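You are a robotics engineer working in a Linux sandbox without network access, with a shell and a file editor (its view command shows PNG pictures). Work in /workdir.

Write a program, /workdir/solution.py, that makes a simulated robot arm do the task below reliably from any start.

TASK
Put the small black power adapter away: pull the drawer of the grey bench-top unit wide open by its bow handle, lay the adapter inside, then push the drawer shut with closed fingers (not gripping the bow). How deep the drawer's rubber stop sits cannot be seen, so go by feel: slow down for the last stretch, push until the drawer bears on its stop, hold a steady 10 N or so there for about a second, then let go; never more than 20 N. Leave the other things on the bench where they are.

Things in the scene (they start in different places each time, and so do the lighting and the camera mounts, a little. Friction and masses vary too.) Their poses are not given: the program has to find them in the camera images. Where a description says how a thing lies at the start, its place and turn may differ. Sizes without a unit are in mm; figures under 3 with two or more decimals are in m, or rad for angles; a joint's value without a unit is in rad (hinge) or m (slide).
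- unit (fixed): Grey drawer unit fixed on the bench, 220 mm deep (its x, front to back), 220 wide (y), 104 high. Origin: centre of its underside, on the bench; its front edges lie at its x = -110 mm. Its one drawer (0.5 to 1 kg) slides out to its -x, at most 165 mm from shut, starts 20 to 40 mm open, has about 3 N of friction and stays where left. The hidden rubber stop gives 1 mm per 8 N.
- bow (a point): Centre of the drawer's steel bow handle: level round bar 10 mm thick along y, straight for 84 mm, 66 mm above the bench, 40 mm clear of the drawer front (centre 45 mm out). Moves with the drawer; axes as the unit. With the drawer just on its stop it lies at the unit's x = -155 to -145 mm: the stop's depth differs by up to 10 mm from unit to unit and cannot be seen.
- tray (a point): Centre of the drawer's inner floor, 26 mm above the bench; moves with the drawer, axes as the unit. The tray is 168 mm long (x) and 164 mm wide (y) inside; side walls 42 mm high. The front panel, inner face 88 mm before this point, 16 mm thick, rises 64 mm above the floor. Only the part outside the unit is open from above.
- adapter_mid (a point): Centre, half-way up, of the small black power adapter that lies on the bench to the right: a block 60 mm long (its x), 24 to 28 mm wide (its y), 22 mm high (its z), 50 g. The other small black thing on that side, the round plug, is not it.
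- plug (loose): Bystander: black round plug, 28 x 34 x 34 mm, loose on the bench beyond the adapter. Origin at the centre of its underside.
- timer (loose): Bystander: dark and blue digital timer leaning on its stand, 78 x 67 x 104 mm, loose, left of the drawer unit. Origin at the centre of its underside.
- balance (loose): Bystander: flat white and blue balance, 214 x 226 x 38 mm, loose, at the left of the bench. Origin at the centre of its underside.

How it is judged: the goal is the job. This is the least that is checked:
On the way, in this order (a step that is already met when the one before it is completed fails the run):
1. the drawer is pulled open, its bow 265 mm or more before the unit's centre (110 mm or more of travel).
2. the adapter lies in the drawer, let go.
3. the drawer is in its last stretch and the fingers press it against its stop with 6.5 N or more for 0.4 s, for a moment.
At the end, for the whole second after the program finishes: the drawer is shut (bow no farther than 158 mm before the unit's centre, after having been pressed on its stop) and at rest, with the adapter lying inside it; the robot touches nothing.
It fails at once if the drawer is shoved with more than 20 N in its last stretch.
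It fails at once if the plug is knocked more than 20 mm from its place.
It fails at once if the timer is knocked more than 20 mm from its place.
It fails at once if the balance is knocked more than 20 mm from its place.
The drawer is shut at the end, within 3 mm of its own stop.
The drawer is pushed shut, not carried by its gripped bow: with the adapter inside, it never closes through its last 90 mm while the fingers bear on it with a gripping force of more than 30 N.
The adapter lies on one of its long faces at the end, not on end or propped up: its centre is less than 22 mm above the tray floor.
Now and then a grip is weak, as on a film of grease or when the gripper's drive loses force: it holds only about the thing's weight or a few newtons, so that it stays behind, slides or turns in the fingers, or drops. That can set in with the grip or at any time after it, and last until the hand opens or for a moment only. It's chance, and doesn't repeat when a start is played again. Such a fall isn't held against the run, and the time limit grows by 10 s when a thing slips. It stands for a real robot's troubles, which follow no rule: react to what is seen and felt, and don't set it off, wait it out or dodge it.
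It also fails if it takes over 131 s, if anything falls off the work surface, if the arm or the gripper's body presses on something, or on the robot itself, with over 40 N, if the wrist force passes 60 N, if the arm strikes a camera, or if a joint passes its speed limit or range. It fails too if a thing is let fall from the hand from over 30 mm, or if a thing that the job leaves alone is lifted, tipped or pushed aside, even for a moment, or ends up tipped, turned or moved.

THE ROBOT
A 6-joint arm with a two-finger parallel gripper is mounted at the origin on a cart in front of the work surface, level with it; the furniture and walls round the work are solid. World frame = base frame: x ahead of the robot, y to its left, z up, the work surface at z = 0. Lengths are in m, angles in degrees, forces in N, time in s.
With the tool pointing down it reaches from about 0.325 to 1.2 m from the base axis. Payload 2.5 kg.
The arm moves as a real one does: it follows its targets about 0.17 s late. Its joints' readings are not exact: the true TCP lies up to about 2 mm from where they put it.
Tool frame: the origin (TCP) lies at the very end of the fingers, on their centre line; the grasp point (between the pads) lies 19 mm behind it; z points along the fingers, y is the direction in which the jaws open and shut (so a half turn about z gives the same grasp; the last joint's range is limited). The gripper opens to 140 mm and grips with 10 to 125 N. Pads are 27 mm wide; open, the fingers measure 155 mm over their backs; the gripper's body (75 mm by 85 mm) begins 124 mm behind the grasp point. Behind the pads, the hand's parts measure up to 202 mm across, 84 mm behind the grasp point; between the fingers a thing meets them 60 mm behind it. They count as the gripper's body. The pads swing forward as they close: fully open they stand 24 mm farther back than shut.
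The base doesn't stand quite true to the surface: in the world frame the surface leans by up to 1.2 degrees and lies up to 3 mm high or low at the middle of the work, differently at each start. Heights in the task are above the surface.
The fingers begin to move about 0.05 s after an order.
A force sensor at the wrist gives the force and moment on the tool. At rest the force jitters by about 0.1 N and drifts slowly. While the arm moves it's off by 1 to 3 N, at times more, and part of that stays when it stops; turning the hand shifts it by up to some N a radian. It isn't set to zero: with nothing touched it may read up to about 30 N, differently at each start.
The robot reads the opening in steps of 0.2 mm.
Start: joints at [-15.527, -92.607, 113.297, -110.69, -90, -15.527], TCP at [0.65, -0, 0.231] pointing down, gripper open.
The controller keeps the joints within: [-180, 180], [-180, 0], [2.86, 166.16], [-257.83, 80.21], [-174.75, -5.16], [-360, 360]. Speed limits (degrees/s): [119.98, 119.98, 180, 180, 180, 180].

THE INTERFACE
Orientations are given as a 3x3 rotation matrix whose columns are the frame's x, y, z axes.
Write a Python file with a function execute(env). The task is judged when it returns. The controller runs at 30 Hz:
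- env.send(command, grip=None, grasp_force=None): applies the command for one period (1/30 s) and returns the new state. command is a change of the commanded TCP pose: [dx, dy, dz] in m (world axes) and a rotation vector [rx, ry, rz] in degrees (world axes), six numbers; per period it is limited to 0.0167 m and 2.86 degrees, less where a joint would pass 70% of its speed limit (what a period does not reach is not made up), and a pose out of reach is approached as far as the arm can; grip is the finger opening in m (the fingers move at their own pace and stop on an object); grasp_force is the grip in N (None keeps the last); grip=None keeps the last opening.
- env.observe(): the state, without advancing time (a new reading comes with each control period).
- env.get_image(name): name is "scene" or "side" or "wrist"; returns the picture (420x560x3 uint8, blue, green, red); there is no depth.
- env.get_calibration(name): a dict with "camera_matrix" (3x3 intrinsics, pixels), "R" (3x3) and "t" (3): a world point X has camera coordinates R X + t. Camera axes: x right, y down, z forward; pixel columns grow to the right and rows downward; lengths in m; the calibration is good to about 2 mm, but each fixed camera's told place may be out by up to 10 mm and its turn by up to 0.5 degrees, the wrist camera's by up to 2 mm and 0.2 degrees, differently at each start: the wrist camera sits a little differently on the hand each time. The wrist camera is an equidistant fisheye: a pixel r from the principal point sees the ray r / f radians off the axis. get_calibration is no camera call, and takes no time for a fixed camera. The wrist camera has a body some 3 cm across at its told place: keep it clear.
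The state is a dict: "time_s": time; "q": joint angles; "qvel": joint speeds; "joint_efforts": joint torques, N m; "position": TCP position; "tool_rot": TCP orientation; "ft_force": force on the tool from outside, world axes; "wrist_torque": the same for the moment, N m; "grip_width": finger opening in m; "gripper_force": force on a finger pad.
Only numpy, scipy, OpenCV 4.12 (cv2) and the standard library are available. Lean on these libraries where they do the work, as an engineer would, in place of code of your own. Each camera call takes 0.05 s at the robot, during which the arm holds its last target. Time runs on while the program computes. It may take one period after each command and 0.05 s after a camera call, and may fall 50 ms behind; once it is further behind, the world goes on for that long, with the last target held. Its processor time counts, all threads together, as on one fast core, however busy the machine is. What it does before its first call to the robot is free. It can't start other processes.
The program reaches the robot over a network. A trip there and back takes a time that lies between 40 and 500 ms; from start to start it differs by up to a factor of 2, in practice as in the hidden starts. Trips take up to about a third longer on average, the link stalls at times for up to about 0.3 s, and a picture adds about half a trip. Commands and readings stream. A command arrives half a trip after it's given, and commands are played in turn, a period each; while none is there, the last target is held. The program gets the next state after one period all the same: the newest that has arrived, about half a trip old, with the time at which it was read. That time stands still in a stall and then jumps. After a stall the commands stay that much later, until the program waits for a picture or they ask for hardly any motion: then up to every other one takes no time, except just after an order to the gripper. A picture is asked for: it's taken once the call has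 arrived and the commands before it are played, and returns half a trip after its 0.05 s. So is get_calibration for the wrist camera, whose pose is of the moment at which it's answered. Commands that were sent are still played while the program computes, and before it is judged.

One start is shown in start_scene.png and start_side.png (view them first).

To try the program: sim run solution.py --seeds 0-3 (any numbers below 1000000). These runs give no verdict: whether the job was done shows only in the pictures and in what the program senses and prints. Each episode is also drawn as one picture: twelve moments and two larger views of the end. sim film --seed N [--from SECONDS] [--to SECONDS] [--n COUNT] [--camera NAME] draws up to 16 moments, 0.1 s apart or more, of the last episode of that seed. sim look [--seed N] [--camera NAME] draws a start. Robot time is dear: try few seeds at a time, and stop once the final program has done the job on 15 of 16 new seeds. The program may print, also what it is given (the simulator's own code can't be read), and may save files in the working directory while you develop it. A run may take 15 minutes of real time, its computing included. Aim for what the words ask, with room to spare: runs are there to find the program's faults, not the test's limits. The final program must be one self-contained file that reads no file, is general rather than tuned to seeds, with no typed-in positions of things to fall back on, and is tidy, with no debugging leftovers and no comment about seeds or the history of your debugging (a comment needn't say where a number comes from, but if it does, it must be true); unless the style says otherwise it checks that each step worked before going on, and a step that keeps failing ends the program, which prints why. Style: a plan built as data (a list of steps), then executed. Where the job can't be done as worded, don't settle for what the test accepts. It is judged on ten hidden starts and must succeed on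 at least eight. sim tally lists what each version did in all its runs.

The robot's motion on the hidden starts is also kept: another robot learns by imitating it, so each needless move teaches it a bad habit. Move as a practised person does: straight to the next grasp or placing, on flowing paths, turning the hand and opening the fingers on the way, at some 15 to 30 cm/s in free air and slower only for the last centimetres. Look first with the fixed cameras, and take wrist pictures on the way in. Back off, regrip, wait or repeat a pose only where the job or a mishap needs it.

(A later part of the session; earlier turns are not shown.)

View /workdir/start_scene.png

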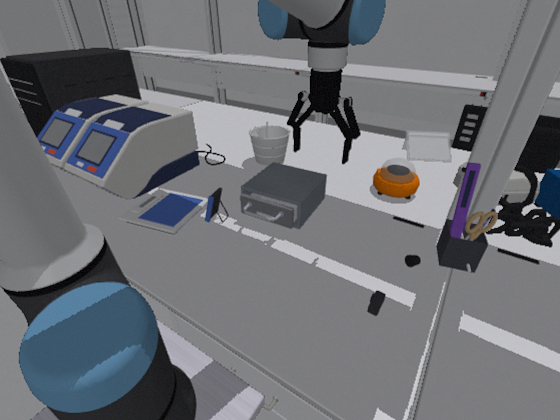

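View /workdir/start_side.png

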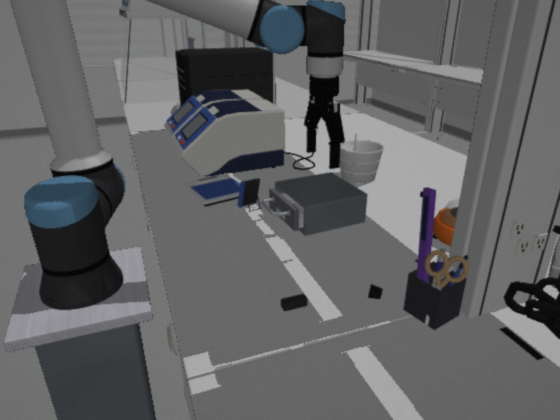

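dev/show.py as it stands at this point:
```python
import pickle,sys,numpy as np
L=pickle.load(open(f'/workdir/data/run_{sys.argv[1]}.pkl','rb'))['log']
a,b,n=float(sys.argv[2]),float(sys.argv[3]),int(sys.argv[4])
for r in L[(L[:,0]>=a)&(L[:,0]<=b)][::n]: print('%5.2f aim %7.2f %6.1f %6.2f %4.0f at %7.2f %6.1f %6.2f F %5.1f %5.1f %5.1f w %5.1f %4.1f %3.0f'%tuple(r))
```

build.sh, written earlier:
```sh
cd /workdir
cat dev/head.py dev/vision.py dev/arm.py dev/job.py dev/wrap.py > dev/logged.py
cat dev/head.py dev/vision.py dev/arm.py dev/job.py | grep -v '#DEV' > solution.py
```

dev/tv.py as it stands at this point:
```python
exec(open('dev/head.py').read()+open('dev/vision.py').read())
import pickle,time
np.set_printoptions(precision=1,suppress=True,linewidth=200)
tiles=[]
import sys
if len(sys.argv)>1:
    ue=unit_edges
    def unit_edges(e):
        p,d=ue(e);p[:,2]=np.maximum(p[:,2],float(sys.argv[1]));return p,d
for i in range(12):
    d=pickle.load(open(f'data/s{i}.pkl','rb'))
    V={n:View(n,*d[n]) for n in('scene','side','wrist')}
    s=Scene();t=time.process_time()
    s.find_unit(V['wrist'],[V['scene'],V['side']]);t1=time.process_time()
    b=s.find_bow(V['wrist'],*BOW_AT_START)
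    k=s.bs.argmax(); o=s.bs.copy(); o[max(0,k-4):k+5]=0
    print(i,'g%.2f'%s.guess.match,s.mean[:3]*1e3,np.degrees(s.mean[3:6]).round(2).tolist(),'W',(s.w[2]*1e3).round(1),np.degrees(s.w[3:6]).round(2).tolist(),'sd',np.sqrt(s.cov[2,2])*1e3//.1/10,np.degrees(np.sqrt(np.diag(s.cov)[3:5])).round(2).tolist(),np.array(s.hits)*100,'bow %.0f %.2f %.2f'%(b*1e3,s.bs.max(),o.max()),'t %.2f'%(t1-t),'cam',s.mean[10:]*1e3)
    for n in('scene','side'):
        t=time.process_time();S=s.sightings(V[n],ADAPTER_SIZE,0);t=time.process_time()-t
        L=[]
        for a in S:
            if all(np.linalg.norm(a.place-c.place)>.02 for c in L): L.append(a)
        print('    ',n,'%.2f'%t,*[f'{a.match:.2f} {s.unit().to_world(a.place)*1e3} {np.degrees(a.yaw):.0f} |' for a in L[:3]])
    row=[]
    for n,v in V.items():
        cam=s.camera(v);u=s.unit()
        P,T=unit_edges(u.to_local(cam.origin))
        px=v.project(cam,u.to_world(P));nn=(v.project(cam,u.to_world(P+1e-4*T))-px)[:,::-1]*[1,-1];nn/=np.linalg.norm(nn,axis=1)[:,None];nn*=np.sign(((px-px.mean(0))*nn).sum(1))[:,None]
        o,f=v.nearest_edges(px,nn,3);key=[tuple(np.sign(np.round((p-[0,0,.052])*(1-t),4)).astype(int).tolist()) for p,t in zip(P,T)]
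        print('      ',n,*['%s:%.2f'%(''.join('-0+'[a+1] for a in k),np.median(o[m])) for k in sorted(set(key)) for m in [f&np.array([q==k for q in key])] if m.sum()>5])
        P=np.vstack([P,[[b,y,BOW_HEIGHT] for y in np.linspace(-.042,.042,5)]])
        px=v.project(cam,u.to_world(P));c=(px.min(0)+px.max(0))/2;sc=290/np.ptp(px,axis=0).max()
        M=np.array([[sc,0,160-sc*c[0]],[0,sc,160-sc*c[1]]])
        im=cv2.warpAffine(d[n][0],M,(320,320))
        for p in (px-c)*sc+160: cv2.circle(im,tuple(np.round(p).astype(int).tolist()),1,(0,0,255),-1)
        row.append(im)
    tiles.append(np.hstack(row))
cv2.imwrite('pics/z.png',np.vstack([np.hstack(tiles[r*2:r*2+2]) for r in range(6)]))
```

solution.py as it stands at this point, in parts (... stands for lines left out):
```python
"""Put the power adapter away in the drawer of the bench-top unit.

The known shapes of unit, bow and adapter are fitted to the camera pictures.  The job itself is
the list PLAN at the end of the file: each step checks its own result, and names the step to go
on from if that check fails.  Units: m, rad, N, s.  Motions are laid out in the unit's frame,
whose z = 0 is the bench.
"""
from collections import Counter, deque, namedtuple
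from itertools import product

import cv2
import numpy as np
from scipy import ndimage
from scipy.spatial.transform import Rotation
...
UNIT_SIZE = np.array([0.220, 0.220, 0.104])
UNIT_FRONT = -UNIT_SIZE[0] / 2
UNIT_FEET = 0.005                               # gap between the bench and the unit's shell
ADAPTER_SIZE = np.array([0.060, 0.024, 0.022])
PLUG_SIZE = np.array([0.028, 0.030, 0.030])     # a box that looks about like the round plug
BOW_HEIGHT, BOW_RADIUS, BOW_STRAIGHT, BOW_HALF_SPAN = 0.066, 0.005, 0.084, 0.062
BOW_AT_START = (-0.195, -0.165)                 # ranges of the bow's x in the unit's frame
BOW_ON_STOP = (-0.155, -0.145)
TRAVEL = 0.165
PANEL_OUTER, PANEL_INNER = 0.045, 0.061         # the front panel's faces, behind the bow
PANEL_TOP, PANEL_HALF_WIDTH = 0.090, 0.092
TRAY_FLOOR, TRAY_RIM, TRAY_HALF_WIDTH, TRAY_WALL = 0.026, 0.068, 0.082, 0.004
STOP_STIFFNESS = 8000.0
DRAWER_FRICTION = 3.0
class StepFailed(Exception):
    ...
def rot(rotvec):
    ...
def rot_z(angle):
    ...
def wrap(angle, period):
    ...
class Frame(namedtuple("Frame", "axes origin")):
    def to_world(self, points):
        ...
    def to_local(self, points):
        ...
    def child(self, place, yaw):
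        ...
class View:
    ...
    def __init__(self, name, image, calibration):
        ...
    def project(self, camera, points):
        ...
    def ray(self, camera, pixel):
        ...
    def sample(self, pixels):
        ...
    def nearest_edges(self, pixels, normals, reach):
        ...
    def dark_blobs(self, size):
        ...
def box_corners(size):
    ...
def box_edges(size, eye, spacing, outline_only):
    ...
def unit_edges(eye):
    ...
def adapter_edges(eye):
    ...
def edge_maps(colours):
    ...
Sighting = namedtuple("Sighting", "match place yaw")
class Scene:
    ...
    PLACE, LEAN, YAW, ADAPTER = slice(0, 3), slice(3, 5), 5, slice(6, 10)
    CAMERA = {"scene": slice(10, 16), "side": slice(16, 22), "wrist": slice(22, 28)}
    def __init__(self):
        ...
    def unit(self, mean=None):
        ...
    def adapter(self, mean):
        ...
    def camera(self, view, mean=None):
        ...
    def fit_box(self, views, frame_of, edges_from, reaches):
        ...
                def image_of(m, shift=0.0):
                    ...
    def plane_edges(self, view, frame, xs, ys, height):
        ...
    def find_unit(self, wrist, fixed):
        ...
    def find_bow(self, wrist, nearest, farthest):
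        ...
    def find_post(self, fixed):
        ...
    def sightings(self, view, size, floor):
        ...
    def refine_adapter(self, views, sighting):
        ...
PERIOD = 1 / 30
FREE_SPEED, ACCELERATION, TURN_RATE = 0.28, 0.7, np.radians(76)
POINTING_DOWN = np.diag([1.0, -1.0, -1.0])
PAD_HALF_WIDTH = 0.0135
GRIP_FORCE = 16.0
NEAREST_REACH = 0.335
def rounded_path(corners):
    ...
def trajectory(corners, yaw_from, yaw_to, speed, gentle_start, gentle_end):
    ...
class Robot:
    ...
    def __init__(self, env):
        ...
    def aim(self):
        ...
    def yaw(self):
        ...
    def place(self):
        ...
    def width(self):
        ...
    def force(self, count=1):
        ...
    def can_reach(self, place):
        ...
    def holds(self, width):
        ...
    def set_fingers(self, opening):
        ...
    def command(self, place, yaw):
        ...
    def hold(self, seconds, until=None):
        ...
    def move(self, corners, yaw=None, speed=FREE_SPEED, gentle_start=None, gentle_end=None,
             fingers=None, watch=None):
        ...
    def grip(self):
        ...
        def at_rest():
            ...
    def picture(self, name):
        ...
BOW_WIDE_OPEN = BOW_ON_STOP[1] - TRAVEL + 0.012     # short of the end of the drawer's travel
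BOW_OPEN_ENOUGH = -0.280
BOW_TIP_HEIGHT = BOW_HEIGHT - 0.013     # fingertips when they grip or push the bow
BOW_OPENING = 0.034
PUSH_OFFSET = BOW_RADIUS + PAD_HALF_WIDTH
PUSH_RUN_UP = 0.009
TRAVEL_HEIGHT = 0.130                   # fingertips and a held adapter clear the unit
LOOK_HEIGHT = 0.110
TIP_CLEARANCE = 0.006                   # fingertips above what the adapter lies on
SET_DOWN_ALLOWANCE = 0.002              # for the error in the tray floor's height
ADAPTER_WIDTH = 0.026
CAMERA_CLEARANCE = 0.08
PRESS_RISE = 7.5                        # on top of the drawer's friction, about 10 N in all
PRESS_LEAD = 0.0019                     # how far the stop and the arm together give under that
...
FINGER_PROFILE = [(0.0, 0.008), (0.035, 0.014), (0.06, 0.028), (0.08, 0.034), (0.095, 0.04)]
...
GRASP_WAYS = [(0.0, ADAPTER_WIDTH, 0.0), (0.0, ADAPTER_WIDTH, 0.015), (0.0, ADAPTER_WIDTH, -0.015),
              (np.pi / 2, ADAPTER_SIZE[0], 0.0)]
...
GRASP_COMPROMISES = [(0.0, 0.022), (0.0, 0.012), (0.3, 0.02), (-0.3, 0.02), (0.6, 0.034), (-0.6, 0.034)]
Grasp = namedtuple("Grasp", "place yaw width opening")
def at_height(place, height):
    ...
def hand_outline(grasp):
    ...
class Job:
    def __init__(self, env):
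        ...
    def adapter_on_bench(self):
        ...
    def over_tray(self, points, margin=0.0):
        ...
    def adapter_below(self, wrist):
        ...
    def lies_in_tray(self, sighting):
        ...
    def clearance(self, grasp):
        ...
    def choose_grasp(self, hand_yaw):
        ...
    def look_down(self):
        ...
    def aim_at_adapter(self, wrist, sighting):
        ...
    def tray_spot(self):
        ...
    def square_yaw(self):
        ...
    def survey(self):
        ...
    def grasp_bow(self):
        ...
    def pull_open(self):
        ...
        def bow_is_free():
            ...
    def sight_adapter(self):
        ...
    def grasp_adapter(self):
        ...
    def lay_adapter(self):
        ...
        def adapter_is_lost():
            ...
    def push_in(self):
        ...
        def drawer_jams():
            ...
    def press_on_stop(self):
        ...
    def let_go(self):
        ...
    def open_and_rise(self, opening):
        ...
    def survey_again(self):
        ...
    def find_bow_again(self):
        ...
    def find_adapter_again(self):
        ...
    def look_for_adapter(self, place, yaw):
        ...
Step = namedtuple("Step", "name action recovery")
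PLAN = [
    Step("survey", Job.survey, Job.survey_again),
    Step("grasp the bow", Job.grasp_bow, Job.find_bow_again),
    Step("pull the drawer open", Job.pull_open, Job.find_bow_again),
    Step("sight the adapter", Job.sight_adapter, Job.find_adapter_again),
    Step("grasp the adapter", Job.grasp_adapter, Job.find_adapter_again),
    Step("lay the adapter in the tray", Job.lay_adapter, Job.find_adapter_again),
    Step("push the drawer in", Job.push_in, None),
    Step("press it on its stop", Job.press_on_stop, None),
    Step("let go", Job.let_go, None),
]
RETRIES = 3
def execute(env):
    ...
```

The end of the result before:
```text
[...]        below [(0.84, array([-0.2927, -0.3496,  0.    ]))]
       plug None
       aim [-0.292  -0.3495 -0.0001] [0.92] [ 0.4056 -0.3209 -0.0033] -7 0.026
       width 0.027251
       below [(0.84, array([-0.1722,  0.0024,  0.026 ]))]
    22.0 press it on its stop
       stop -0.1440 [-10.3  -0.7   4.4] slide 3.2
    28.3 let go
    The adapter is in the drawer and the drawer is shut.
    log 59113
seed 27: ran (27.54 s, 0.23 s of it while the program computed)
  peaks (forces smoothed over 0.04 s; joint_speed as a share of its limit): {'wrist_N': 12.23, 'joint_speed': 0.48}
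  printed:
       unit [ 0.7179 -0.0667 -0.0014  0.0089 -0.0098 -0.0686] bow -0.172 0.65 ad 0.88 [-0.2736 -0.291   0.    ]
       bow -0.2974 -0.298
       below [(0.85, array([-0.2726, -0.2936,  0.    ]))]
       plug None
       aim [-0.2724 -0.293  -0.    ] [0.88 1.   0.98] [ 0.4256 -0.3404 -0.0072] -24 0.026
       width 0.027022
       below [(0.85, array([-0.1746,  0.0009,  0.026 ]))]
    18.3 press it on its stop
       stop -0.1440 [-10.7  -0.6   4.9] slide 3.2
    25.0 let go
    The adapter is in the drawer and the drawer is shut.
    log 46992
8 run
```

```bash
cd /workdir; python3 dev/show.py 6385 10.3 12.2 3; echo; python3 dev/show.py 59113 10 12 3; echo;  python3 dev/show.py 15227 10.5 11.6 3; python3 - <<'E'
import pickle,numpy as np,cv2
ims=[pickle.load(open(f'data/run_{k}.pkl','rb'))['pics'][-1][1] for k in (61332,6385,50784,55072,94395,21644,59113,46992,63743)]
cv2.imwrite('pics/z.png',np.vstack([np.hstack(ims[i:i+3]) for i in (0,3,6)]))
E
```

View /workdir/pics/z.png

```text
10.30 aim -130.60 -381.2   6.11   76 at -130.63 -381.2  19.91 F  -0.1   0.5  -0.0 w  48.1  0.0   0
10.41 aim -130.60 -381.2   6.11   76 at -130.66 -381.3  13.21 F  -0.5   0.6  -0.0 w  48.1  0.0  -1
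10.49 aim -130.60 -381.2   6.11   76 at -130.68 -381.2   9.51 F  -0.7  -0.5  -0.6 w  48.1  0.0  -1
10.60 aim -130.60 -381.2   6.11   76 at -130.70 -381.2   7.10 F  -0.3   0.3  -0.2 w  48.1  0.0  -1
10.68 aim -130.60 -381.2   6.11   76 at -130.66 -381.2   6.47 F  -0.3   0.0   0.2 w  40.1  0.0  -1
10.81 aim -130.60 -381.2   6.11   76 at -130.47 -381.4   6.36 F  -1.5   1.0   4.9 w  27.0 16.3  -1
10.90 aim -130.60 -381.2   6.64   76 at -130.44 -381.4   6.36 F  -1.6   0.9   4.7 w  27.0 16.3  -1
11.00 aim -130.60 -381.2  10.52   76 at -130.39 -381.4   6.34 F  -0.4  -0.2   0.1 w  27.3 12.2  -1
11.11 aim -130.60 -381.2  20.50   76 at -130.56 -381.3   6.14 F  -0.3   0.0   0.5 w  27.7  4.0  -1
11.19 aim -130.60 -381.2  37.35   75 at -130.55 -381.3   6.14 F  -0.3   0.1   0.4 w  27.7  3.9  -1
11.30 aim -130.61 -381.1  60.48   73 at -130.61 -381.3   6.31 F  -0.2   0.1  -0.6 w  27.7  3.9  -1
11.39 aim -130.99 -377.7  84.06   69 at -130.72 -381.2   7.65 F  -0.2   0.1  -0.9 w  27.7  3.8  -1
11.49 aim -132.30 -366.0 102.85   65 at -130.81 -381.1  12.75 F  -1.3   0.2  -1.7 w  27.7  3.3  -1
11.60 aim -134.66 -344.8 116.66   61 at -130.81 -381.1  24.65 F  -1.2   1.5  -1.2 w  23.4  8.5  -1
11.69 aim -137.45 -319.9 124.52   57 at -130.72 -381.2  40.58 F   0.4   1.3  -1.4 w   1.6  0.0  -1
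11.81 aim -139.00 -305.9 126.97   55 at -130.52 -379.8  65.90 F   0.6  -1.2   1.3 w   0.0  0.0  -1
11.91 aim -139.16 -304.5 127.19   54 at -130.99 -373.3  87.03 F  -0.3  -1.4  -0.5 w   0.0  0.0  48
12.00 aim -138.91 -306.8 127.28   54 at -132.34 -360.4 103.12 F  -1.1  -0.3   1.6 w   0.0  0.0  -1
12.11 aim -138.04 -314.8 127.57   54 at -134.77 -338.1 116.64 F  -0.5   0.2   2.0 w   0.0  0.0  -1
12.18 aim -136.40 -329.8 128.12   54 at -136.49 -323.3 122.16 F  -1.3   1.8   1.0 w   0.0  0.0  -1

10.00 aim -292.08 -350.4   5.92   -6 at -292.12 -350.4  12.94 F   0.2   0.7  -0.5 w  48.1  0.0  -1
10.10 aim -292.08 -350.4   5.92   -6 at -292.17 -350.3   8.73 F   0.4  -0.1  -0.1 w  48.1  0.0  -1
10.20 aim -292.08 -350.4   5.92   -6 at -292.16 -350.3   6.80 F   0.1  -0.2  -0.1 w  48.1  0.0  -1
10.30 aim -292.08 -350.4   5.92   -6 at -292.14 -350.3   6.14 F  -1.5  -3.1   0.8 w  31.8  0.1  -1
10.39 aim -292.08 -350.4   5.92   -6 at -292.00 -350.6   6.15 F  -1.0   1.5   7.3 w  27.0 17.3  -1
10.50 aim -292.08 -350.4   6.45   -6 at -291.96 -350.6   6.16 F  -1.1   1.7   7.5 w  27.0 17.3  -1
10.60 aim -292.08 -350.4  10.33   -6 at -292.01 -350.5   6.03 F   0.0  -0.1  -0.1 w  27.7  5.0  -1
10.70 aim -292.08 -350.4  20.32   -6 at -292.09 -350.4   5.92 F   0.1   0.0   0.1 w  27.9  1.4  -1
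10.80 aim -292.08 -350.4  37.18   -6 at -292.08 -350.4   5.93 F   0.2  -0.0  -0.2 w  27.9  1.3  -1
10.90 aim -292.03 -350.2  60.33   -5 at -292.13 -350.3   6.55 F   0.0  -0.1  -0.5 w  27.9  1.3  -1
10.99 aim -290.94 -347.0  83.93   -5 at -292.18 -350.2   9.43 F  -0.1   0.1  -1.1 w  27.9  1.2  -1
11.08 aim -287.15 -335.9 102.76   -5 at -292.21 -350.2  16.31 F   0.3  -0.5  -1.9 w  27.9  1.0  -1
11.19 aim -280.33 -315.7 116.60   -4 at -292.18 -350.2  31.04 F   0.6   0.7  -2.2 w  18.8  0.0  -1
11.30 aim -274.62 -298.9 122.76   -4 at -291.89 -350.2  52.68 F  -0.4  -1.1  -1.1 w   0.0  0.0  -1
11.40 aim -273.14 -294.5 123.85   -4 at -290.62 -347.5  74.81 F  -1.3  -2.4  -0.5 w   0.0  0.0  -1
11.50 aim -273.54 -295.7 123.98   -4 at -287.38 -338.4  94.58 F  -0.8  -2.0   0.8 w   0.0  0.0  -1
11.60 aim -275.42 -301.2 124.59   -4 at -281.83 -322.4 109.74 F   0.0  -0.6   1.9 w   0.0  0.0  -1
11.70 aim -279.53 -313.2 125.91   -4 at -276.76 -307.0 118.56 F   1.7   1.8   0.5 w   0.0  0.0  -1
11.80 aim -285.04 -329.3 127.69   -4 at -274.33 -298.9 122.20 F   0.6   1.4   0.3 w  16.0  0.0  -1
11.90 aim -289.47 -342.2 129.12   -4 at -274.02 -297.2 123.48 F  -0.0   1.0   0.1 w  41.0  0.0  -1
11.99 aim -291.64 -348.5 129.82   -4 at -275.13 -300.4 124.25 F   0.6   0.8   0.3 w  48.1  0.0  -1

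10.53 aim -322.46 -252.2   6.17  -22 at -322.46 -252.1   6.61 F  -0.3  -0.2  -0.2 w  36.0  0.0  -1
10.63 aim -322.46 -252.2   6.17  -22 at -322.32 -252.4   6.54 F  -1.1   1.8   7.5 w  27.0 17.4  -1
10.71 aim -322.46 -252.2   6.70  -22 at -322.30 -252.5   6.52 F  -1.2   1.5   7.5 w  27.0 17.4  -1
10.82 aim -322.46 -252.2  10.57  -22 at -322.36 -252.4   6.38 F  -0.1  -0.5  -0.0 w  27.3 12.2  -1
10.93 aim -322.46 -252.2  20.56  -22 at -322.39 -252.2   6.25 F  -0.2  -0.5   0.1 w  27.9  2.1  -1
11.03 aim -322.46 -252.2  37.40  -21 at -322.40 -252.2   6.18 F  -0.2  -0.4   0.1 w  27.9  2.0  -1
11.12 aim -322.38 -252.0  60.53  -20 at -322.41 -252.2   6.24 F  -0.3  -0.3  -0.2 w  27.9  2.0  -1
11.23 aim -320.63 -249.1  84.10  -19 at -322.49 -252.1   7.35 F  -0.0  -0.5  -1.0 w  27.9  1.9  -1
11.33 aim -314.60 -238.9 102.88  -18 at -322.49 -252.0  11.68 F  -0.3  -0.7  -1.4 w  27.9  1.7  -1
11.43 aim -303.73 -220.6 116.69  -16 at -322.52 -252.0  20.35 F  -0.2  -0.6  -1.5 w  27.7  0.6  -1
11.53 aim -290.92 -199.0 124.54  -15 at -322.48 -252.1  37.38 F   0.2  -1.2  -0.7 w   5.0  0.0  -1
```

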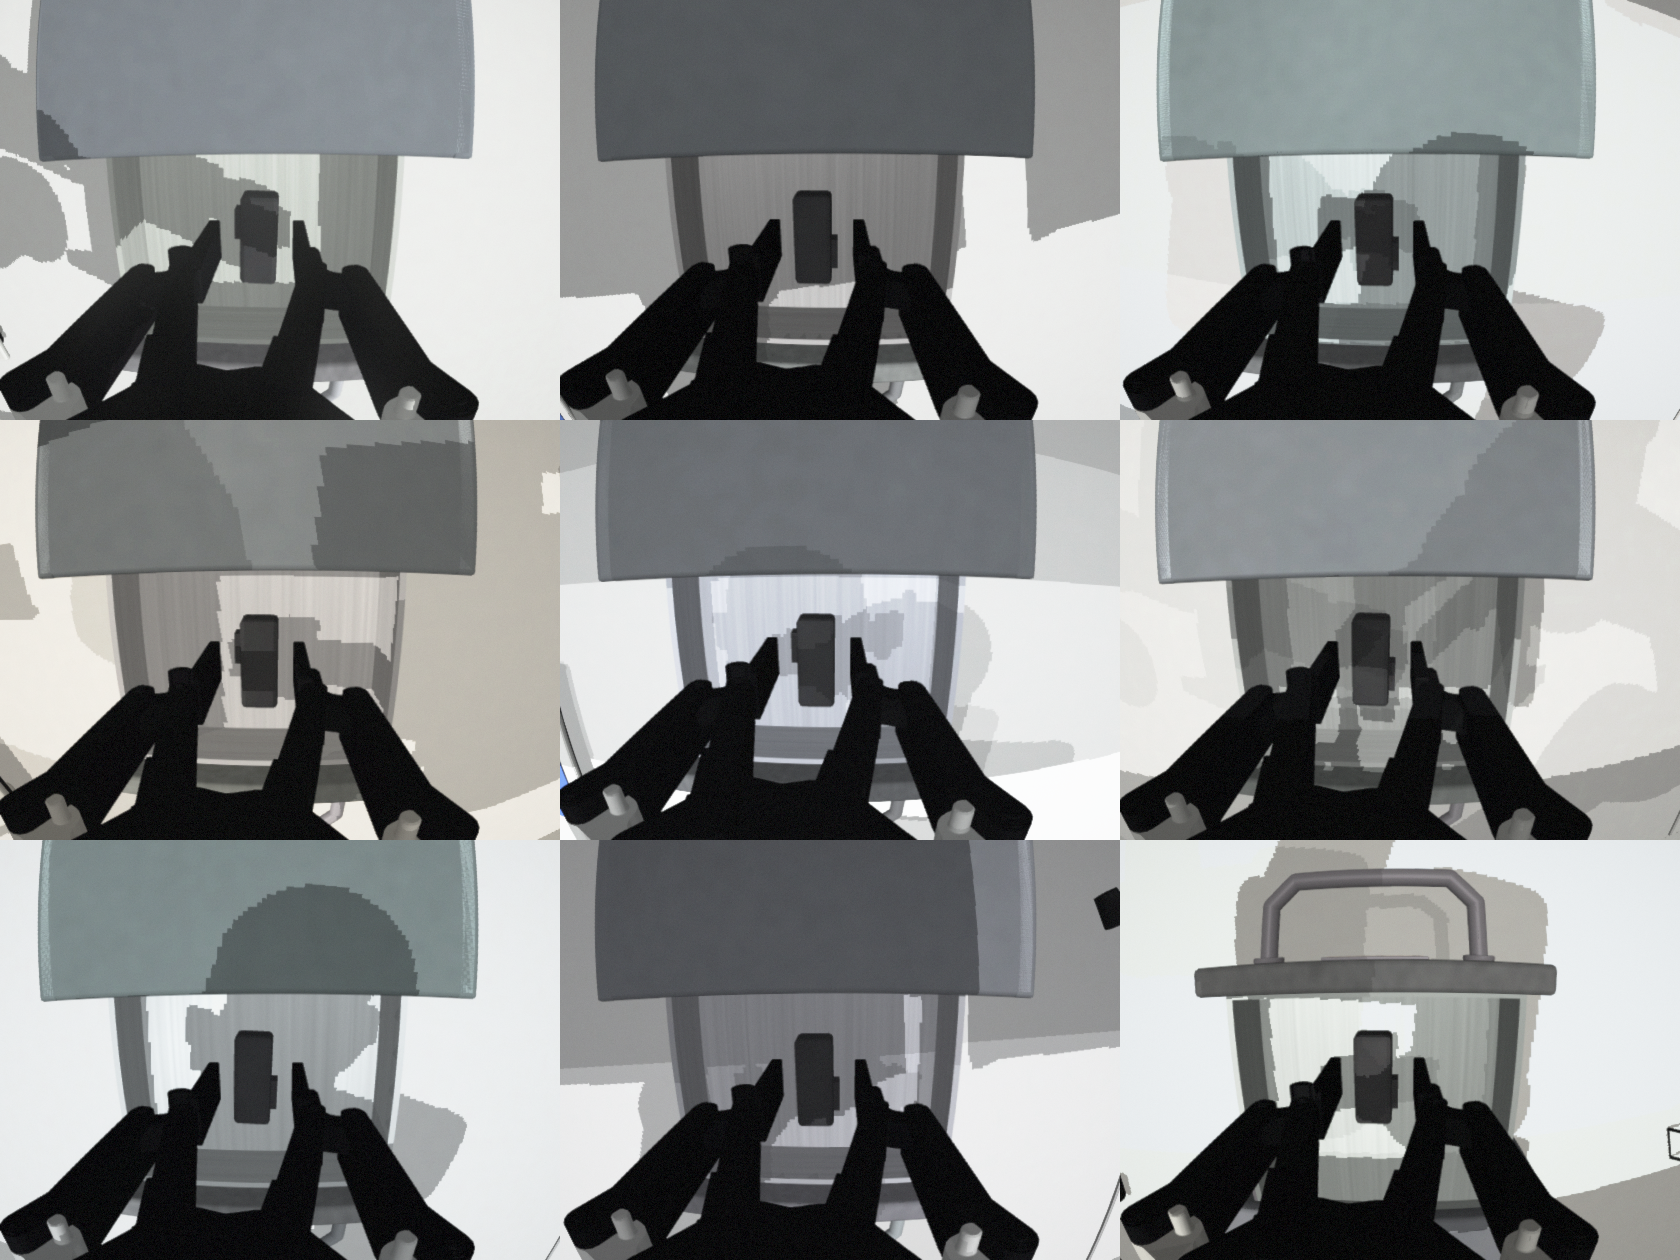

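```bash
cd /workdir; python3 - <<'E'
s=open('dev/head.py').read()
s=s.replace("""each step checks its own result, and names the step to go
on from if that check fails.  Units: m, rad, N, s.  Motions are laid out in the unit's frame,
whose z = 0 is the bench.""","""each step checks its own result, and if that check fails
its recovery looks again and names the step to go on from.  Units: m, rad, N, s.  Motions are
laid out in the unit's frame, whose z = 0 is the bench.""")
open('dev/head.py','w').write(s)
E
sh dev/build.sh; sed -n '/the job$/,$p' solution.py; grep -n "DEV\|seed\|open(" solution.py; awk 'length>120' solution.py; for w in $(grep -oE '\b[A-Z][A-Z_]{3,}\b' solution.py | sort | uniq -c | awk '$1==1{print $2}'); do echo unused $w; done; wc -l solution.py
```

```text
# --------------------------------------------------------------------------------- the job

BOW_WIDE_OPEN = BOW_ON_STOP[1] - TRAVEL + 0.012     # short of the end of the drawer's travel
BOW_OPEN_ENOUGH = -0.280
BOW_TIP_HEIGHT = BOW_HEIGHT - 0.013     # fingertips when they grip or push the bow
BOW_OPENING = 0.034
PUSH_OFFSET = BOW_RADIUS + PAD_HALF_WIDTH
PUSH_RUN_UP = 0.009
TRAVEL_HEIGHT = 0.130                   # fingertips and a held adapter clear the unit
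LOOK_HEIGHT = 0.110
TIP_CLEARANCE = 0.006                   # fingertips above what the adapter lies on
SET_DOWN_ALLOWANCE = 0.002              # for the error in the tray floor's height
ADAPTER_WIDTH = 0.026
CAMERA_CLEARANCE = 0.08
PRESS_RISE = 7.5                        # on top of the drawer's friction, about 10 N in all
PRESS_LEAD = 0.0019                     # how far the stop and the arm together give under that

# (height above the tip, thickness) along a finger.
FINGER_PROFILE = [(0.0, 0.008), (0.035, 0.014), (0.06, 0.028), (0.08, 0.034), (0.095, 0.04)]
# (turn of the jaws, width between them, shift along the adapter), best first.
GRASP_WAYS = [(0.0, ADAPTER_WIDTH, 0.0), (0.0, ADAPTER_WIDTH, 0.015), (0.0, ADAPTER_WIDTH, -0.015),
              (np.pi / 2, ADAPTER_SIZE[0], 0.0)]
# (skew that the closing jaws take out, opening to spare), best first.
GRASP_COMPROMISES = [(0.0, 0.022), (0.0, 0.012), (0.3, 0.02), (-0.3, 0.02), (0.6, 0.034), (-0.6, 0.034)]

Grasp = namedtuple("Grasp", "place yaw width opening")


def at_height(place, height):
    return np.array([place[0], place[1], height])


def hand_outline(grasp):
    """Points on the backs of the open fingers."""
    points = [(edge * PAD_HALF_WIDTH, side * (grasp.opening / 2 + thickness), height)
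              for edge, side, (height, thickness) in product((-1, 0, 1), (-1, 1), FINGER_PROFILE)]
    return np.array(points) @ rot_z(grasp.yaw).T + grasp.place


class Job:
    def __init__(self, env):
        self.robot = Robot(env)
        self.scene = None
        self.bow = None             # the bow's x
        self.adapter = None         # its latest Sighting
        self.fixed_views = []       # fixed cameras' pictures that show it where it now lies
        self.post = self.plug = None    # places to keep clear of
        self.camera_mount = None    # the wrist camera's place in the tool frame
        self.grasp = None
        self.free_force = None      # the force reading with nothing touched

    # Finding the adapter and choosing how to take it.

    def adapter_on_bench(self):
        """The blob that looks most like the adapter to both fixed cameras, or None."""
        first, second = (self.scene.sightings(view, ADAPTER_SIZE, 0.0) for view in self.fixed_views)
        pairs = [Sighting((a.match + b.match) / 2, (a.place + b.place) / 2, a.yaw + wrap(b.yaw - a.yaw, np.pi) / 2)
                 for a, b in product(first[:40], second[:40]) if np.linalg.norm(a.place - b.place) < 0.035]
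        pairs = [p for p in pairs if p.match > 0.66 and p.place[1] < UNIT_SIZE[1] / 2]
        return max(pairs, key=lambda p: p.match, default=None)

    def over_tray(self, points, margin=0.0):
        x, y = np.atleast_2d(points).T[:2]
        return bool(np.all((x > self.bow + PANEL_INNER - margin) & (np.abs(y) < TRAY_HALF_WIDTH + margin)))

    def adapter_below(self, wrist):
        """The adapter on the bench or in the tray in a wrist picture, or None."""
        seen = [s for floor in (0.0, TRAY_FLOOR) for s in self.scene.sightings(wrist, ADAPTER_SIZE, floor)
                if s.match > 0.68 and self.over_tray(s.place) == (floor == TRAY_FLOOR)
                and np.linalg.norm((s.place - self.robot.aim)[:2]) < 0.2]
        return max(seen, key=lambda s: s.match, default=None)

    def lies_in_tray(self, sighting):
        return self.over_tray(box_corners(ADAPTER_SIZE) @ rot_z(sighting.yaw).T + sighting.place, margin=0.004)

    def clearance(self, grasp):
        """The least room between the fingers and the unit, drawer or plug, or the camera and the post."""
        front, half, wall = self.bow + PANEL_OUTER, UNIT_SIZE / 2, TRAY_HALF_WIDTH + TRAY_WALL
        boxes = np.array([
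            [(-half[0], -half[1], 0), (half[0], half[1], UNIT_SIZE[2])],
            [(front, -PANEL_HALF_WIDTH, 0), (self.bow + PANEL_INNER, PANEL_HALF_WIDTH, PANEL_TOP)],
            [(front, -wall, 0), (0, -TRAY_HALF_WIDTH, TRAY_RIM)],
            [(front, TRAY_HALF_WIDTH, 0), (0, wall, TRAY_RIM)],
            [(self.bow - BOW_RADIUS, -BOW_HALF_SPAN, 0), (front, BOW_HALF_SPAN, BOW_HEIGHT + BOW_RADIUS)]])
        if self.plug is not None:
            boxes = np.vstack([boxes, [self.plug + [(-0.02, -0.02, 0), (0.02, 0.02, 0.036)]]])
        points = np.vstack([hand_outline(grasp._replace(opening=grasp.opening - inset))
                            for inset in (0.0, 0.016, 0.032)])[:, None]
        room = np.linalg.norm(points - np.clip(points, boxes[:, 0], boxes[:, 1]), axis=2).min()
        if self.post is not None:
            camera = grasp.place + rot_z(grasp.yaw) @ POINTING_DOWN @ self.camera_mount
            room = min(room, np.linalg.norm(camera[:2] - self.post) - CAMERA_CLEARANCE)
        return room

    def choose_grasp(self, hand_yaw):
        """Across the adapter's middle with the least turn, unless the hand has no room there."""
        adapter = self.adapter
        for (skew, room), (turn, width, shift) in product(GRASP_COMPROMISES, GRASP_WAYS):
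            if turn and skew:
                continue
            place = adapter.place + rot_z(adapter.yaw) @ [shift, 0.0, TIP_CLEARANCE]
            least = wrap(adapter.yaw + turn + skew - hand_yaw, np.pi)
            for yaw in hand_yaw + np.array([least, least - np.copysign(np.pi, least)]):
                grasp = Grasp(place, yaw, width, width + room)
                if abs(yaw) < 1.5 * np.pi and self.clearance(grasp) > 0.003:
                    return grasp
        raise StepFailed("the hand has no room to grasp the adapter")

    def look_down(self):
        self.robot.hold(0.2)
        return self.robot.picture("wrist")

    def aim_at_adapter(self, wrist, sighting):
        self.adapter = self.scene.refine_adapter([wrist, *self.fixed_views], sighting) or sighting
        self.fixed_views = []
        self.robot.frame = self.scene.unit()
        self.plug = next((s.place for s in self.scene.sightings(wrist, PLUG_SIZE, 0.0)
                          if s.match > 0.65 and 0.04 < np.linalg.norm(s.place - self.adapter.place) < 0.15), None)
        self.grasp = self.choose_grasp(self.robot.yaw)

    def tray_spot(self):
        """The middle of the open part of the tray's floor."""
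        return np.array([(self.bow + PANEL_INNER + UNIT_FRONT) / 2, 0.0, TRAY_FLOOR])

    def square_yaw(self):
        """The nearest yaw at which the jaws open across the drawer."""
        return np.pi * np.round(self.robot.yaw / np.pi)

    # The steps.

    def survey(self):
        robot, self.scene = self.robot, Scene()
        self.fixed_views = [robot.picture("scene"), robot.picture("side")]
        wrist = robot.picture("wrist")
        self.scene.find_unit(wrist, self.fixed_views)
        robot.frame = self.scene.unit()
        self.bow = self.scene.find_bow(wrist, *BOW_AT_START)
        self.post = self.scene.find_post(self.fixed_views)
        self.camera_mount = robot.target.to_local(wrist.told.origin)
        self.adapter = self.adapter_on_bench()
        if self.adapter is None:
            raise StepFailed("the adapter is not seen")
        self.grasp = self.choose_grasp(robot.yaw)

    def grasp_bow(self):
        robot = self.robot
        yaw = np.copysign(np.pi / 2, self.grasp.yaw)
        above = min(0.17, robot.aim[2])
        robot.set_fingers(BOW_OPENING)
        robot.move([[self.bow, 0, above], [self.bow, 0, BOW_TIP_HEIGHT]], yaw, gentle_end=(0.025, 0.08))
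        robot.grip()
        if not robot.holds(2 * BOW_RADIUS):
            raise StepFailed("the fingers did not close on the bow")

    def pull_open(self):
        robot, goal = self.robot, BOW_WIDE_OPEN
        while goal < BOW_OPEN_ENOUGH - 0.004 and not robot.can_reach([goal - PUSH_OFFSET - PUSH_RUN_UP, 0, 0]):
            goal += 0.001

        def bow_is_free():
            if not robot.holds(2 * BOW_RADIUS):
                return "the bow slipped from the fingers"

        robot.move([[goal, 0, BOW_TIP_HEIGHT]], speed=0.15, watch=bow_is_free)
        robot.hold(0.1)
        robot.set_fingers(BOW_OPENING)
        robot.hold(2.0, until=bow_is_free)
        self.bow = robot.place[0]
        if self.bow > BOW_OPEN_ENOUGH:
            raise StepFailed("the drawer did not come all the way out")

    def sight_adapter(self):
        robot = self.robot
        robot.move([at_height(robot.aim, TRAVEL_HEIGHT), at_height(self.adapter.place, LOOK_HEIGHT)],
                   self.grasp.yaw, gentle_start=(0.01, 0.1), fingers=self.grasp.opening)
        wrist = self.look_down()
        sighting = self.adapter_below(wrist)
        if sighting is None or np.linalg.norm(sighting.place - self.adapter.place) > 0.04:
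            raise StepFailed("the adapter is not under the hand")
        self.aim_at_adapter(wrist, sighting)

    def grasp_adapter(self):
        robot, grasp = self.robot, self.grasp
        robot.set_fingers(grasp.opening)
        if abs(grasp.yaw - robot.yaw) > 0.5:    # a large turn is made at height, clear of everything
            robot.move([at_height(grasp.place, robot.aim[2])], grasp.yaw)
        lined_up = np.linalg.norm((grasp.place - robot.aim)[:2]) < 0.02
        above = at_height(grasp.place, robot.aim[2] - (0.04 if lined_up else 0.0))
        robot.move([above, grasp.place], grasp.yaw, gentle_end=(0.02, 0.06))
        robot.grip()
        if not robot.holds(grasp.width):
            raise StepFailed("the fingers did not close on the adapter")

    def lay_adapter(self):
        robot, grasp = self.robot, self.grasp
        spot = self.tray_spot() + [0, 0, TIP_CLEARANCE + SET_DOWN_ALLOWANCE]

        def adapter_is_lost():
            if not robot.holds(grasp.width):
                return "the adapter slipped from the fingers"
            self.adapter = self.adapter._replace(place=robot.place)

        robot.move([at_height(robot.aim, TRAVEL_HEIGHT), at_height(spot, TRAVEL_HEIGHT), spot], self.square_yaw(),
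                   gentle_start=(0.01, 0.1), gentle_end=(0.015, 0.04), watch=adapter_is_lost)
        robot.hold(0.13)
        robot.set_fingers(grasp.opening)
        robot.hold(0.23)
        sighting = self.adapter_below(robot.picture("wrist"))
        if sighting is None or not self.lies_in_tray(sighting):
            raise StepFailed("the adapter is not seen lying in the tray")

    def push_in(self):
        """Push the bow with closed fingers up to just before the nearest place the stop can be."""
        robot = self.robot
        self.free_force = robot.force()
        start = [self.bow - PUSH_OFFSET - PUSH_RUN_UP, 0, BOW_TIP_HEIGHT]
        robot.move([at_height(robot.aim, TRAVEL_HEIGHT), at_height(start, TRAVEL_HEIGHT - 0.01), start],
                   self.square_yaw(), gentle_end=(0.02, 0.08), fingers=0.0)

        def drawer_jams():
            if self.free_force[0] - robot.force(3)[0] > 14.0:
                return "the drawer jams"

        robot.move([[BOW_ON_STOP[0] - 0.003 - PUSH_OFFSET, 0, BOW_TIP_HEIGHT]], speed=0.15,
                   gentle_start=(PUSH_RUN_UP + 0.005, 0.04), gentle_end=(0.012, 0.03), watch=drawer_jams)

    def press_on_stop(self):
        """Feel for the stop and lean on it.

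        The command never leads the reported TCP by more than the stop and the arm give at the
        wanted force, so the force stays bounded however late the readings come.
        """
        robot = self.robot
        line, yaw = robot.aim, robot.yaw
        sliding, steady, bearing = [DRAWER_FRICTION], 0.0, 0.0
        deadline = robot.state["time_s"] + 25.0
        while steady < 0.75:
            aim, force = robot.aim, robot.force(2) - self.free_force
            rise = -force[0] - min(np.median(sliding), 2 * DRAWER_FRICTION)
            if robot.fresh and rise < 1.5:
                sliding.append(-force[0])
            if robot.fresh:
                bearing = bearing + PERIOD if rise > PRESS_RISE / 3 else 0.0
                steady = steady + PERIOD if abs(rise - PRESS_RISE) < 1.5 else 0.0
                # Give way to friction across the push, so that the force stays along the drawer.
                aim[1:] = np.clip(aim[1:] + 7e-5 * force[1:] * PERIOD, line[1:] - 0.003, line[1:] + 0.003)
            if bearing < 0.5:
                limit = robot.place[0] + PRESS_LEAD - max(rise, 0.0) / STOP_STIFFNESS
                aim[0] += np.clip(limit - aim[0], 0.0, 0.004 * PERIOD)
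            elif robot.fresh:
                aim[0] += (PRESS_RISE - rise) / STOP_STIFFNESS * PERIOD
            robot.command(aim, yaw)
            if robot.place[0] + PUSH_OFFSET > BOW_ON_STOP[1] + 0.012 or robot.state["time_s"] > deadline:
                raise StepFailed("the drawer does not come to bear on its stop")

    def let_go(self):
        robot = self.robot
        robot.move([robot.aim + [-0.025, 0, 0], robot.aim + [-0.035, 0, 0.06]])
        if not robot.hold(1.5, until=lambda: np.linalg.norm(robot.force(3) - self.free_force) < 5.0):
            raise StepFailed("the hand still touches something")

    # After a mishap.  Each returns the step to go on from.

    def open_and_rise(self, opening):
        robot = self.robot
        robot.set_fingers(opening)
        if robot.aim[2] < LOOK_HEIGHT - 0.005:
            robot.hold(0.2)
            robot.move([at_height(robot.aim, TRAVEL_HEIGHT)])

    def survey_again(self):
        return "survey"

    def find_bow_again(self):
        self.open_and_rise(BOW_OPENING)
        self.bow = self.scene.find_bow(self.look_down(), BOW_ON_STOP[0] - TRAVEL, BOW_AT_START[1])
        return "grasp the bow" if self.bow > BOW_OPEN_ENOUGH else "sight the adapter"

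    def find_adapter_again(self):
        """Look where it was last felt or seen, then with the fixed cameras, then into the tray."""
        robot, self.fixed_views = self.robot, []
        self.open_and_rise(self.grasp.opening)
        next_step = self.look_for_adapter(self.adapter.place, robot.yaw)
        if next_step:
            return next_step
        self.fixed_views = [robot.picture("scene"), robot.picture("side")]
        sighting = self.adapter_on_bench()
        if sighting and not self.over_tray(sighting.place):
            self.adapter = sighting
            self.grasp = self.choose_grasp(robot.yaw)
            return "sight the adapter"
        self.fixed_views = []
        next_step = self.look_for_adapter(self.tray_spot() - [0.04, 0, 0], 0.0)
        if next_step:
            return next_step
        raise StepFailed("the adapter is not seen lying flat on the bench or in the tray")

    def look_for_adapter(self, place, yaw):
        self.robot.move([at_height(place, TRAVEL_HEIGHT)], yaw)
        wrist = self.look_down()
        sighting = self.adapter_below(wrist)
        if sighting is None:
            return None
        if self.lies_in_tray(sighting):
            return "push the drawer in"
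        self.aim_at_adapter(wrist, sighting)
        return "grasp the adapter"


Step = namedtuple("Step", "name action recovery")

PLAN = [
    Step("survey", Job.survey, Job.survey_again),
    Step("grasp the bow", Job.grasp_bow, Job.find_bow_again),
    Step("pull the drawer open", Job.pull_open, Job.find_bow_again),
    Step("sight the adapter", Job.sight_adapter, Job.find_adapter_again),
    Step("grasp the adapter", Job.grasp_adapter, Job.find_adapter_again),
    Step("lay the adapter in the tray", Job.lay_adapter, Job.find_adapter_again),
    Step("push the drawer in", Job.push_in, None),
    Step("press it on its stop", Job.press_on_stop, None),
    Step("let go", Job.let_go, None),
]
RETRIES = 3


def execute(env):
    job, failures, index = Job(env), Counter(), 0
    while index < len(PLAN):
        step = PLAN[index]
        try:
            step.action(job)
            index += 1
            continue
        except StepFailed as trouble:
            print(f"Step '{step.name}' failed: {trouble}.")
        failures[step.name] += 1
        try:
            if step.recovery is None or failures[step.name] > RETRIES:
                raise StepFailed(f"'{step.name}' cannot be done")
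            index = [s.name for s in PLAN].index(step.recovery(job))
        except StepFailed as trouble:
            print(f"Giving up: {trouble}.")
            return
    print("The adapter is in the drawer and the drawer is shut.")
632:    def pull_open(self):
unused BORDER_CONSTANT
unused CHAIN_APPROX_SIMPLE
unused INTER_LINEAR
unused MORPH_CLOSE
unused MORPH_ELLIPSE
unused MORPH_OPEN
unused RETR_LIST
821 solution.py
```

```bash
cd /workdir; python3 - <<'E'
s=open('dev/job.py').read()
a=s.index("    def clearance");b=s.index("    def choose_grasp")
c=s[a:b].replace("self.bow","bow").replace("(self, grasp)","(self, grasp, bow, camera_clearance)").replace("CAMERA_CLEARANCE","camera_clearance")
s=s[:a]+c+s[b:]
s=s.replace('''    def choose_grasp(self, hand_yaw):
        """Across the adapter's middle with the least turn, unless the hand has no room there."""
        adapter = self.adapter
''','''    def choose_grasp(self, bow, from_afar):
        """Across the adapter's middle with the least turn, unless the hand has no room there."""
        adapter, hand_yaw = self.adapter, self.robot.yaw
        camera_clearance = CAMERA_CLEARANCE + (0.012 if from_afar else 0.0)
''').replace("self.clearance(grasp)","self.clearance(grasp, bow, camera_clearance)")
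s=s.replace("CAMERA_CLEARANCE = 0.08\n","CAMERA_CLEARANCE = 0.072                # from the wrist camera to the middle of the purple post\n")
s=s.replace("self.choose_grasp(self.robot.yaw)","self.choose_grasp(self.bow, from_afar=False)")
s=s.replace("self.choose_grasp(robot.yaw)\n\n","self.choose_grasp(BOW_WIDE_OPEN, from_afar=True)\n\n").replace("self.choose_grasp(robot.yaw)","self.choose_grasp(self.bow, from_afar=True)")
open('dev/job.py','w').write(s)
E
sh dev/build.sh; grep -n choose_grasp solution.py; sim run solution.py --seeds 1000-1015
```

```text
572:    def choose_grasp(self, bow, from_afar):
597:        self.grasp = self.choose_grasp(self.bow, from_afar=False)
621:        self.grasp = self.choose_grasp(self.bow, from_afar=True)
768:            self.grasp = self.choose_grasp(self.bow, from_afar=True)
seed 1000: ran (25.02 s, 0.23 s of it while the program computed)
  peaks (forces smoothed over 0.04 s; joint_speed as a share of its limit): {'wrist_N': 12.52, 'joint_speed': 0.48}
  printed:
    The adapter is in the drawer and the drawer is shut.
seed 1001: ran (23.26 s, 0.22 s of it while the program computed)
  peaks (forces smoothed over 0.04 s; joint_speed as a share of its limit): {'wrist_N': 12.42, 'joint_speed': 0.42}
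  printed:
    The adapter is in the drawer and the drawer is shut.
seed 1002: ran (24.37 s, 0.21 s of it while the program computed)
  peaks (forces smoothed over 0.04 s; joint_speed as a share of its limit): {'wrist_N': 12.36, 'joint_speed': 0.46}
  printed:
    The adapter is in the drawer and the drawer is shut.
seed 1003: ran (25.42 s, 0.24 s of it while the program computed)
  peaks (forces smoothed over 0.04 s; joint_speed as a share of its limit): {'wrist_N': 12.41, 'joint_speed': 0.45}
  printed:
    The adapter is in the drawer and the drawer is shut.
seed 1004: ran (23.17 s, 0.24 s of it while the program computed)
  peaks (forces smoothed over 0.04 s; joint_speed as a share of its limit): {'wrist_N': 12.68, 'joint_speed': 0.51}
  printed:
    The adapter is in the drawer and the drawer is shut.
seed 1005: ran (28.99 s, 0.23 s of it while the program computed)
  peaks (forces smoothed over 0.04 s; joint_speed as a share of its limit): {'wrist_N': 11.83, 'joint_speed': 0.4}
  printed:
    The adapter is in the drawer and the drawer is shut.
seed 1006: ran (26.32 s, 0.23 s of it while the program computed)
  peaks (forces smoothed over 0.04 s; joint_speed as a share of its limit): {'wrist_N': 12.09, 'joint_speed': 0.41}
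  printed:
    The adapter is in the drawer and the drawer is shut.
seed 1007: ran (26.98 s, 0.19 s of it while the program computed)
  peaks (forces smoothed over 0.04 s; joint_speed as a share of its limit): {'wrist_N': 14.53, 'joint_speed': 0.52}
  printed:
    The adapter is in the drawer and the drawer is shut.
seed 1008: ran (9.02 s, 0.46 s of it while the program computed)
  peaks (forces smoothed over 0.04 s; joint_speed as a share of its limit): {'wrist_N': 0.03, 'joint_speed': 0.0}
  printed:
    Step 'survey' failed: the drawer unit is not seen.
    Step 'survey' failed: the drawer unit is not seen.
    Step 'survey' failed: the drawer unit is not seen.
    Step 'survey' failed: the drawer unit is not seen.
    Giving up: 'survey' cannot be done.
seed 1009: ran (26.31 s, 0.26 s of it while the program computed)
  peaks (forces smoothed over 0.04 s; joint_speed as a share of its limit): {'wrist_N': 12.01, 'joint_speed': 0.38}
  printed:
    The adapter is in the drawer and the drawer is shut.
seed 1010: ran (25.63 s, 0.2 s of it while the program computed)
  peaks (forces smoothed over 0.04 s; joint_speed as a share of its limit): {'wrist_N': 12.15, 'joint_speed': 0.51}
  printed:
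    The adapter is in the drawer and the drawer is shut.
seed 1011: ran (23.58 s, 0.23 s of it while the program computed)
  peaks (forces smoothed over 0.04 s; joint_speed as a share of its limit): {'wrist_N': 11.68, 'joint_speed': 0.47}
  printed:
    The adapter is in the drawer and the drawer is shut.
seed 1012: ran (26.97 s, 0.24 s of it while the program computed)
  peaks (forces smoothed over 0.04 s; joint_speed as a share of its limit): {'wrist_N': 11.89, 'joint_speed': 0.46}
  printed:
    The adapter is in the drawer and the drawer is shut.
seed 1013: ran (24.2 s, 0.22 s of it while the program computed)
  peaks (forces smoothed over 0.04 s; joint_speed as a share of its limit): {'wrist_N': 12.33, 'joint_speed': 0.5}
  printed:
    The adapter is in the drawer and the drawer is shut.
seed 1014: ran (26.85 s, 0.23 s of it while the program computed)
  peaks (forces smoothed over 0.04 s; joint_speed as a share of its limit): {'wrist_N': 12.45, 'joint_speed': 0.4}
  printed:
    Step 'lay the adapter in the tray' failed: the adapter is not seen lying in the tray.
    The adapter is in the drawer and the drawer is shut.
seed 1015: ran (24.27 s, 0.26 s of it while the program computed)
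  peaks (forces smoothed over 0.04 s; joint_speed as a share of its limit): {'wrist_N': 12.11, 'joint_speed': 0.41}
  printed:
    The adapter is in the drawer and the drawer is shut.
seed 1000 drawn, picture: /workdir/pics/film_47_1000.png
seed 1001 drawn, picture: /workdir/pics/film_47_1001.png
seed 1002 drawn, picture: /workdir/pics/film_47_1002.png
seed 1003 drawn, picture: /workdir/pics/film_47_1003.png
seed 1004 drawn, picture: /workdir/pics/film_47_1004.png
seed 1005 drawn, picture: /workdir/pics/film_47_1005.png
seed 1006 drawn, picture: /workdir/pics/film_47_1006.png
seed 1007 drawn, picture: /workdir/pics/film_47_1007.png
seed 1009 drawn, picture: /workdir/pics/film_47_1009.png
seed 1010 drawn, picture: /workdir/pics/film_47_1010.png
seed 1011 drawn, picture: /workdir/pics/film_47_1011.png
seed 1012 drawn, picture: /workdir/pics/film_47_1012.png
seed 1013 drawn, picture: /workdir/pics/film_47_1013.png
seed 1014 drawn, picture: /workdir/pics/film_47_1014.png
seed 1015 drawn, picture: /workdir/pics/film_47_1015.png
16 run
```

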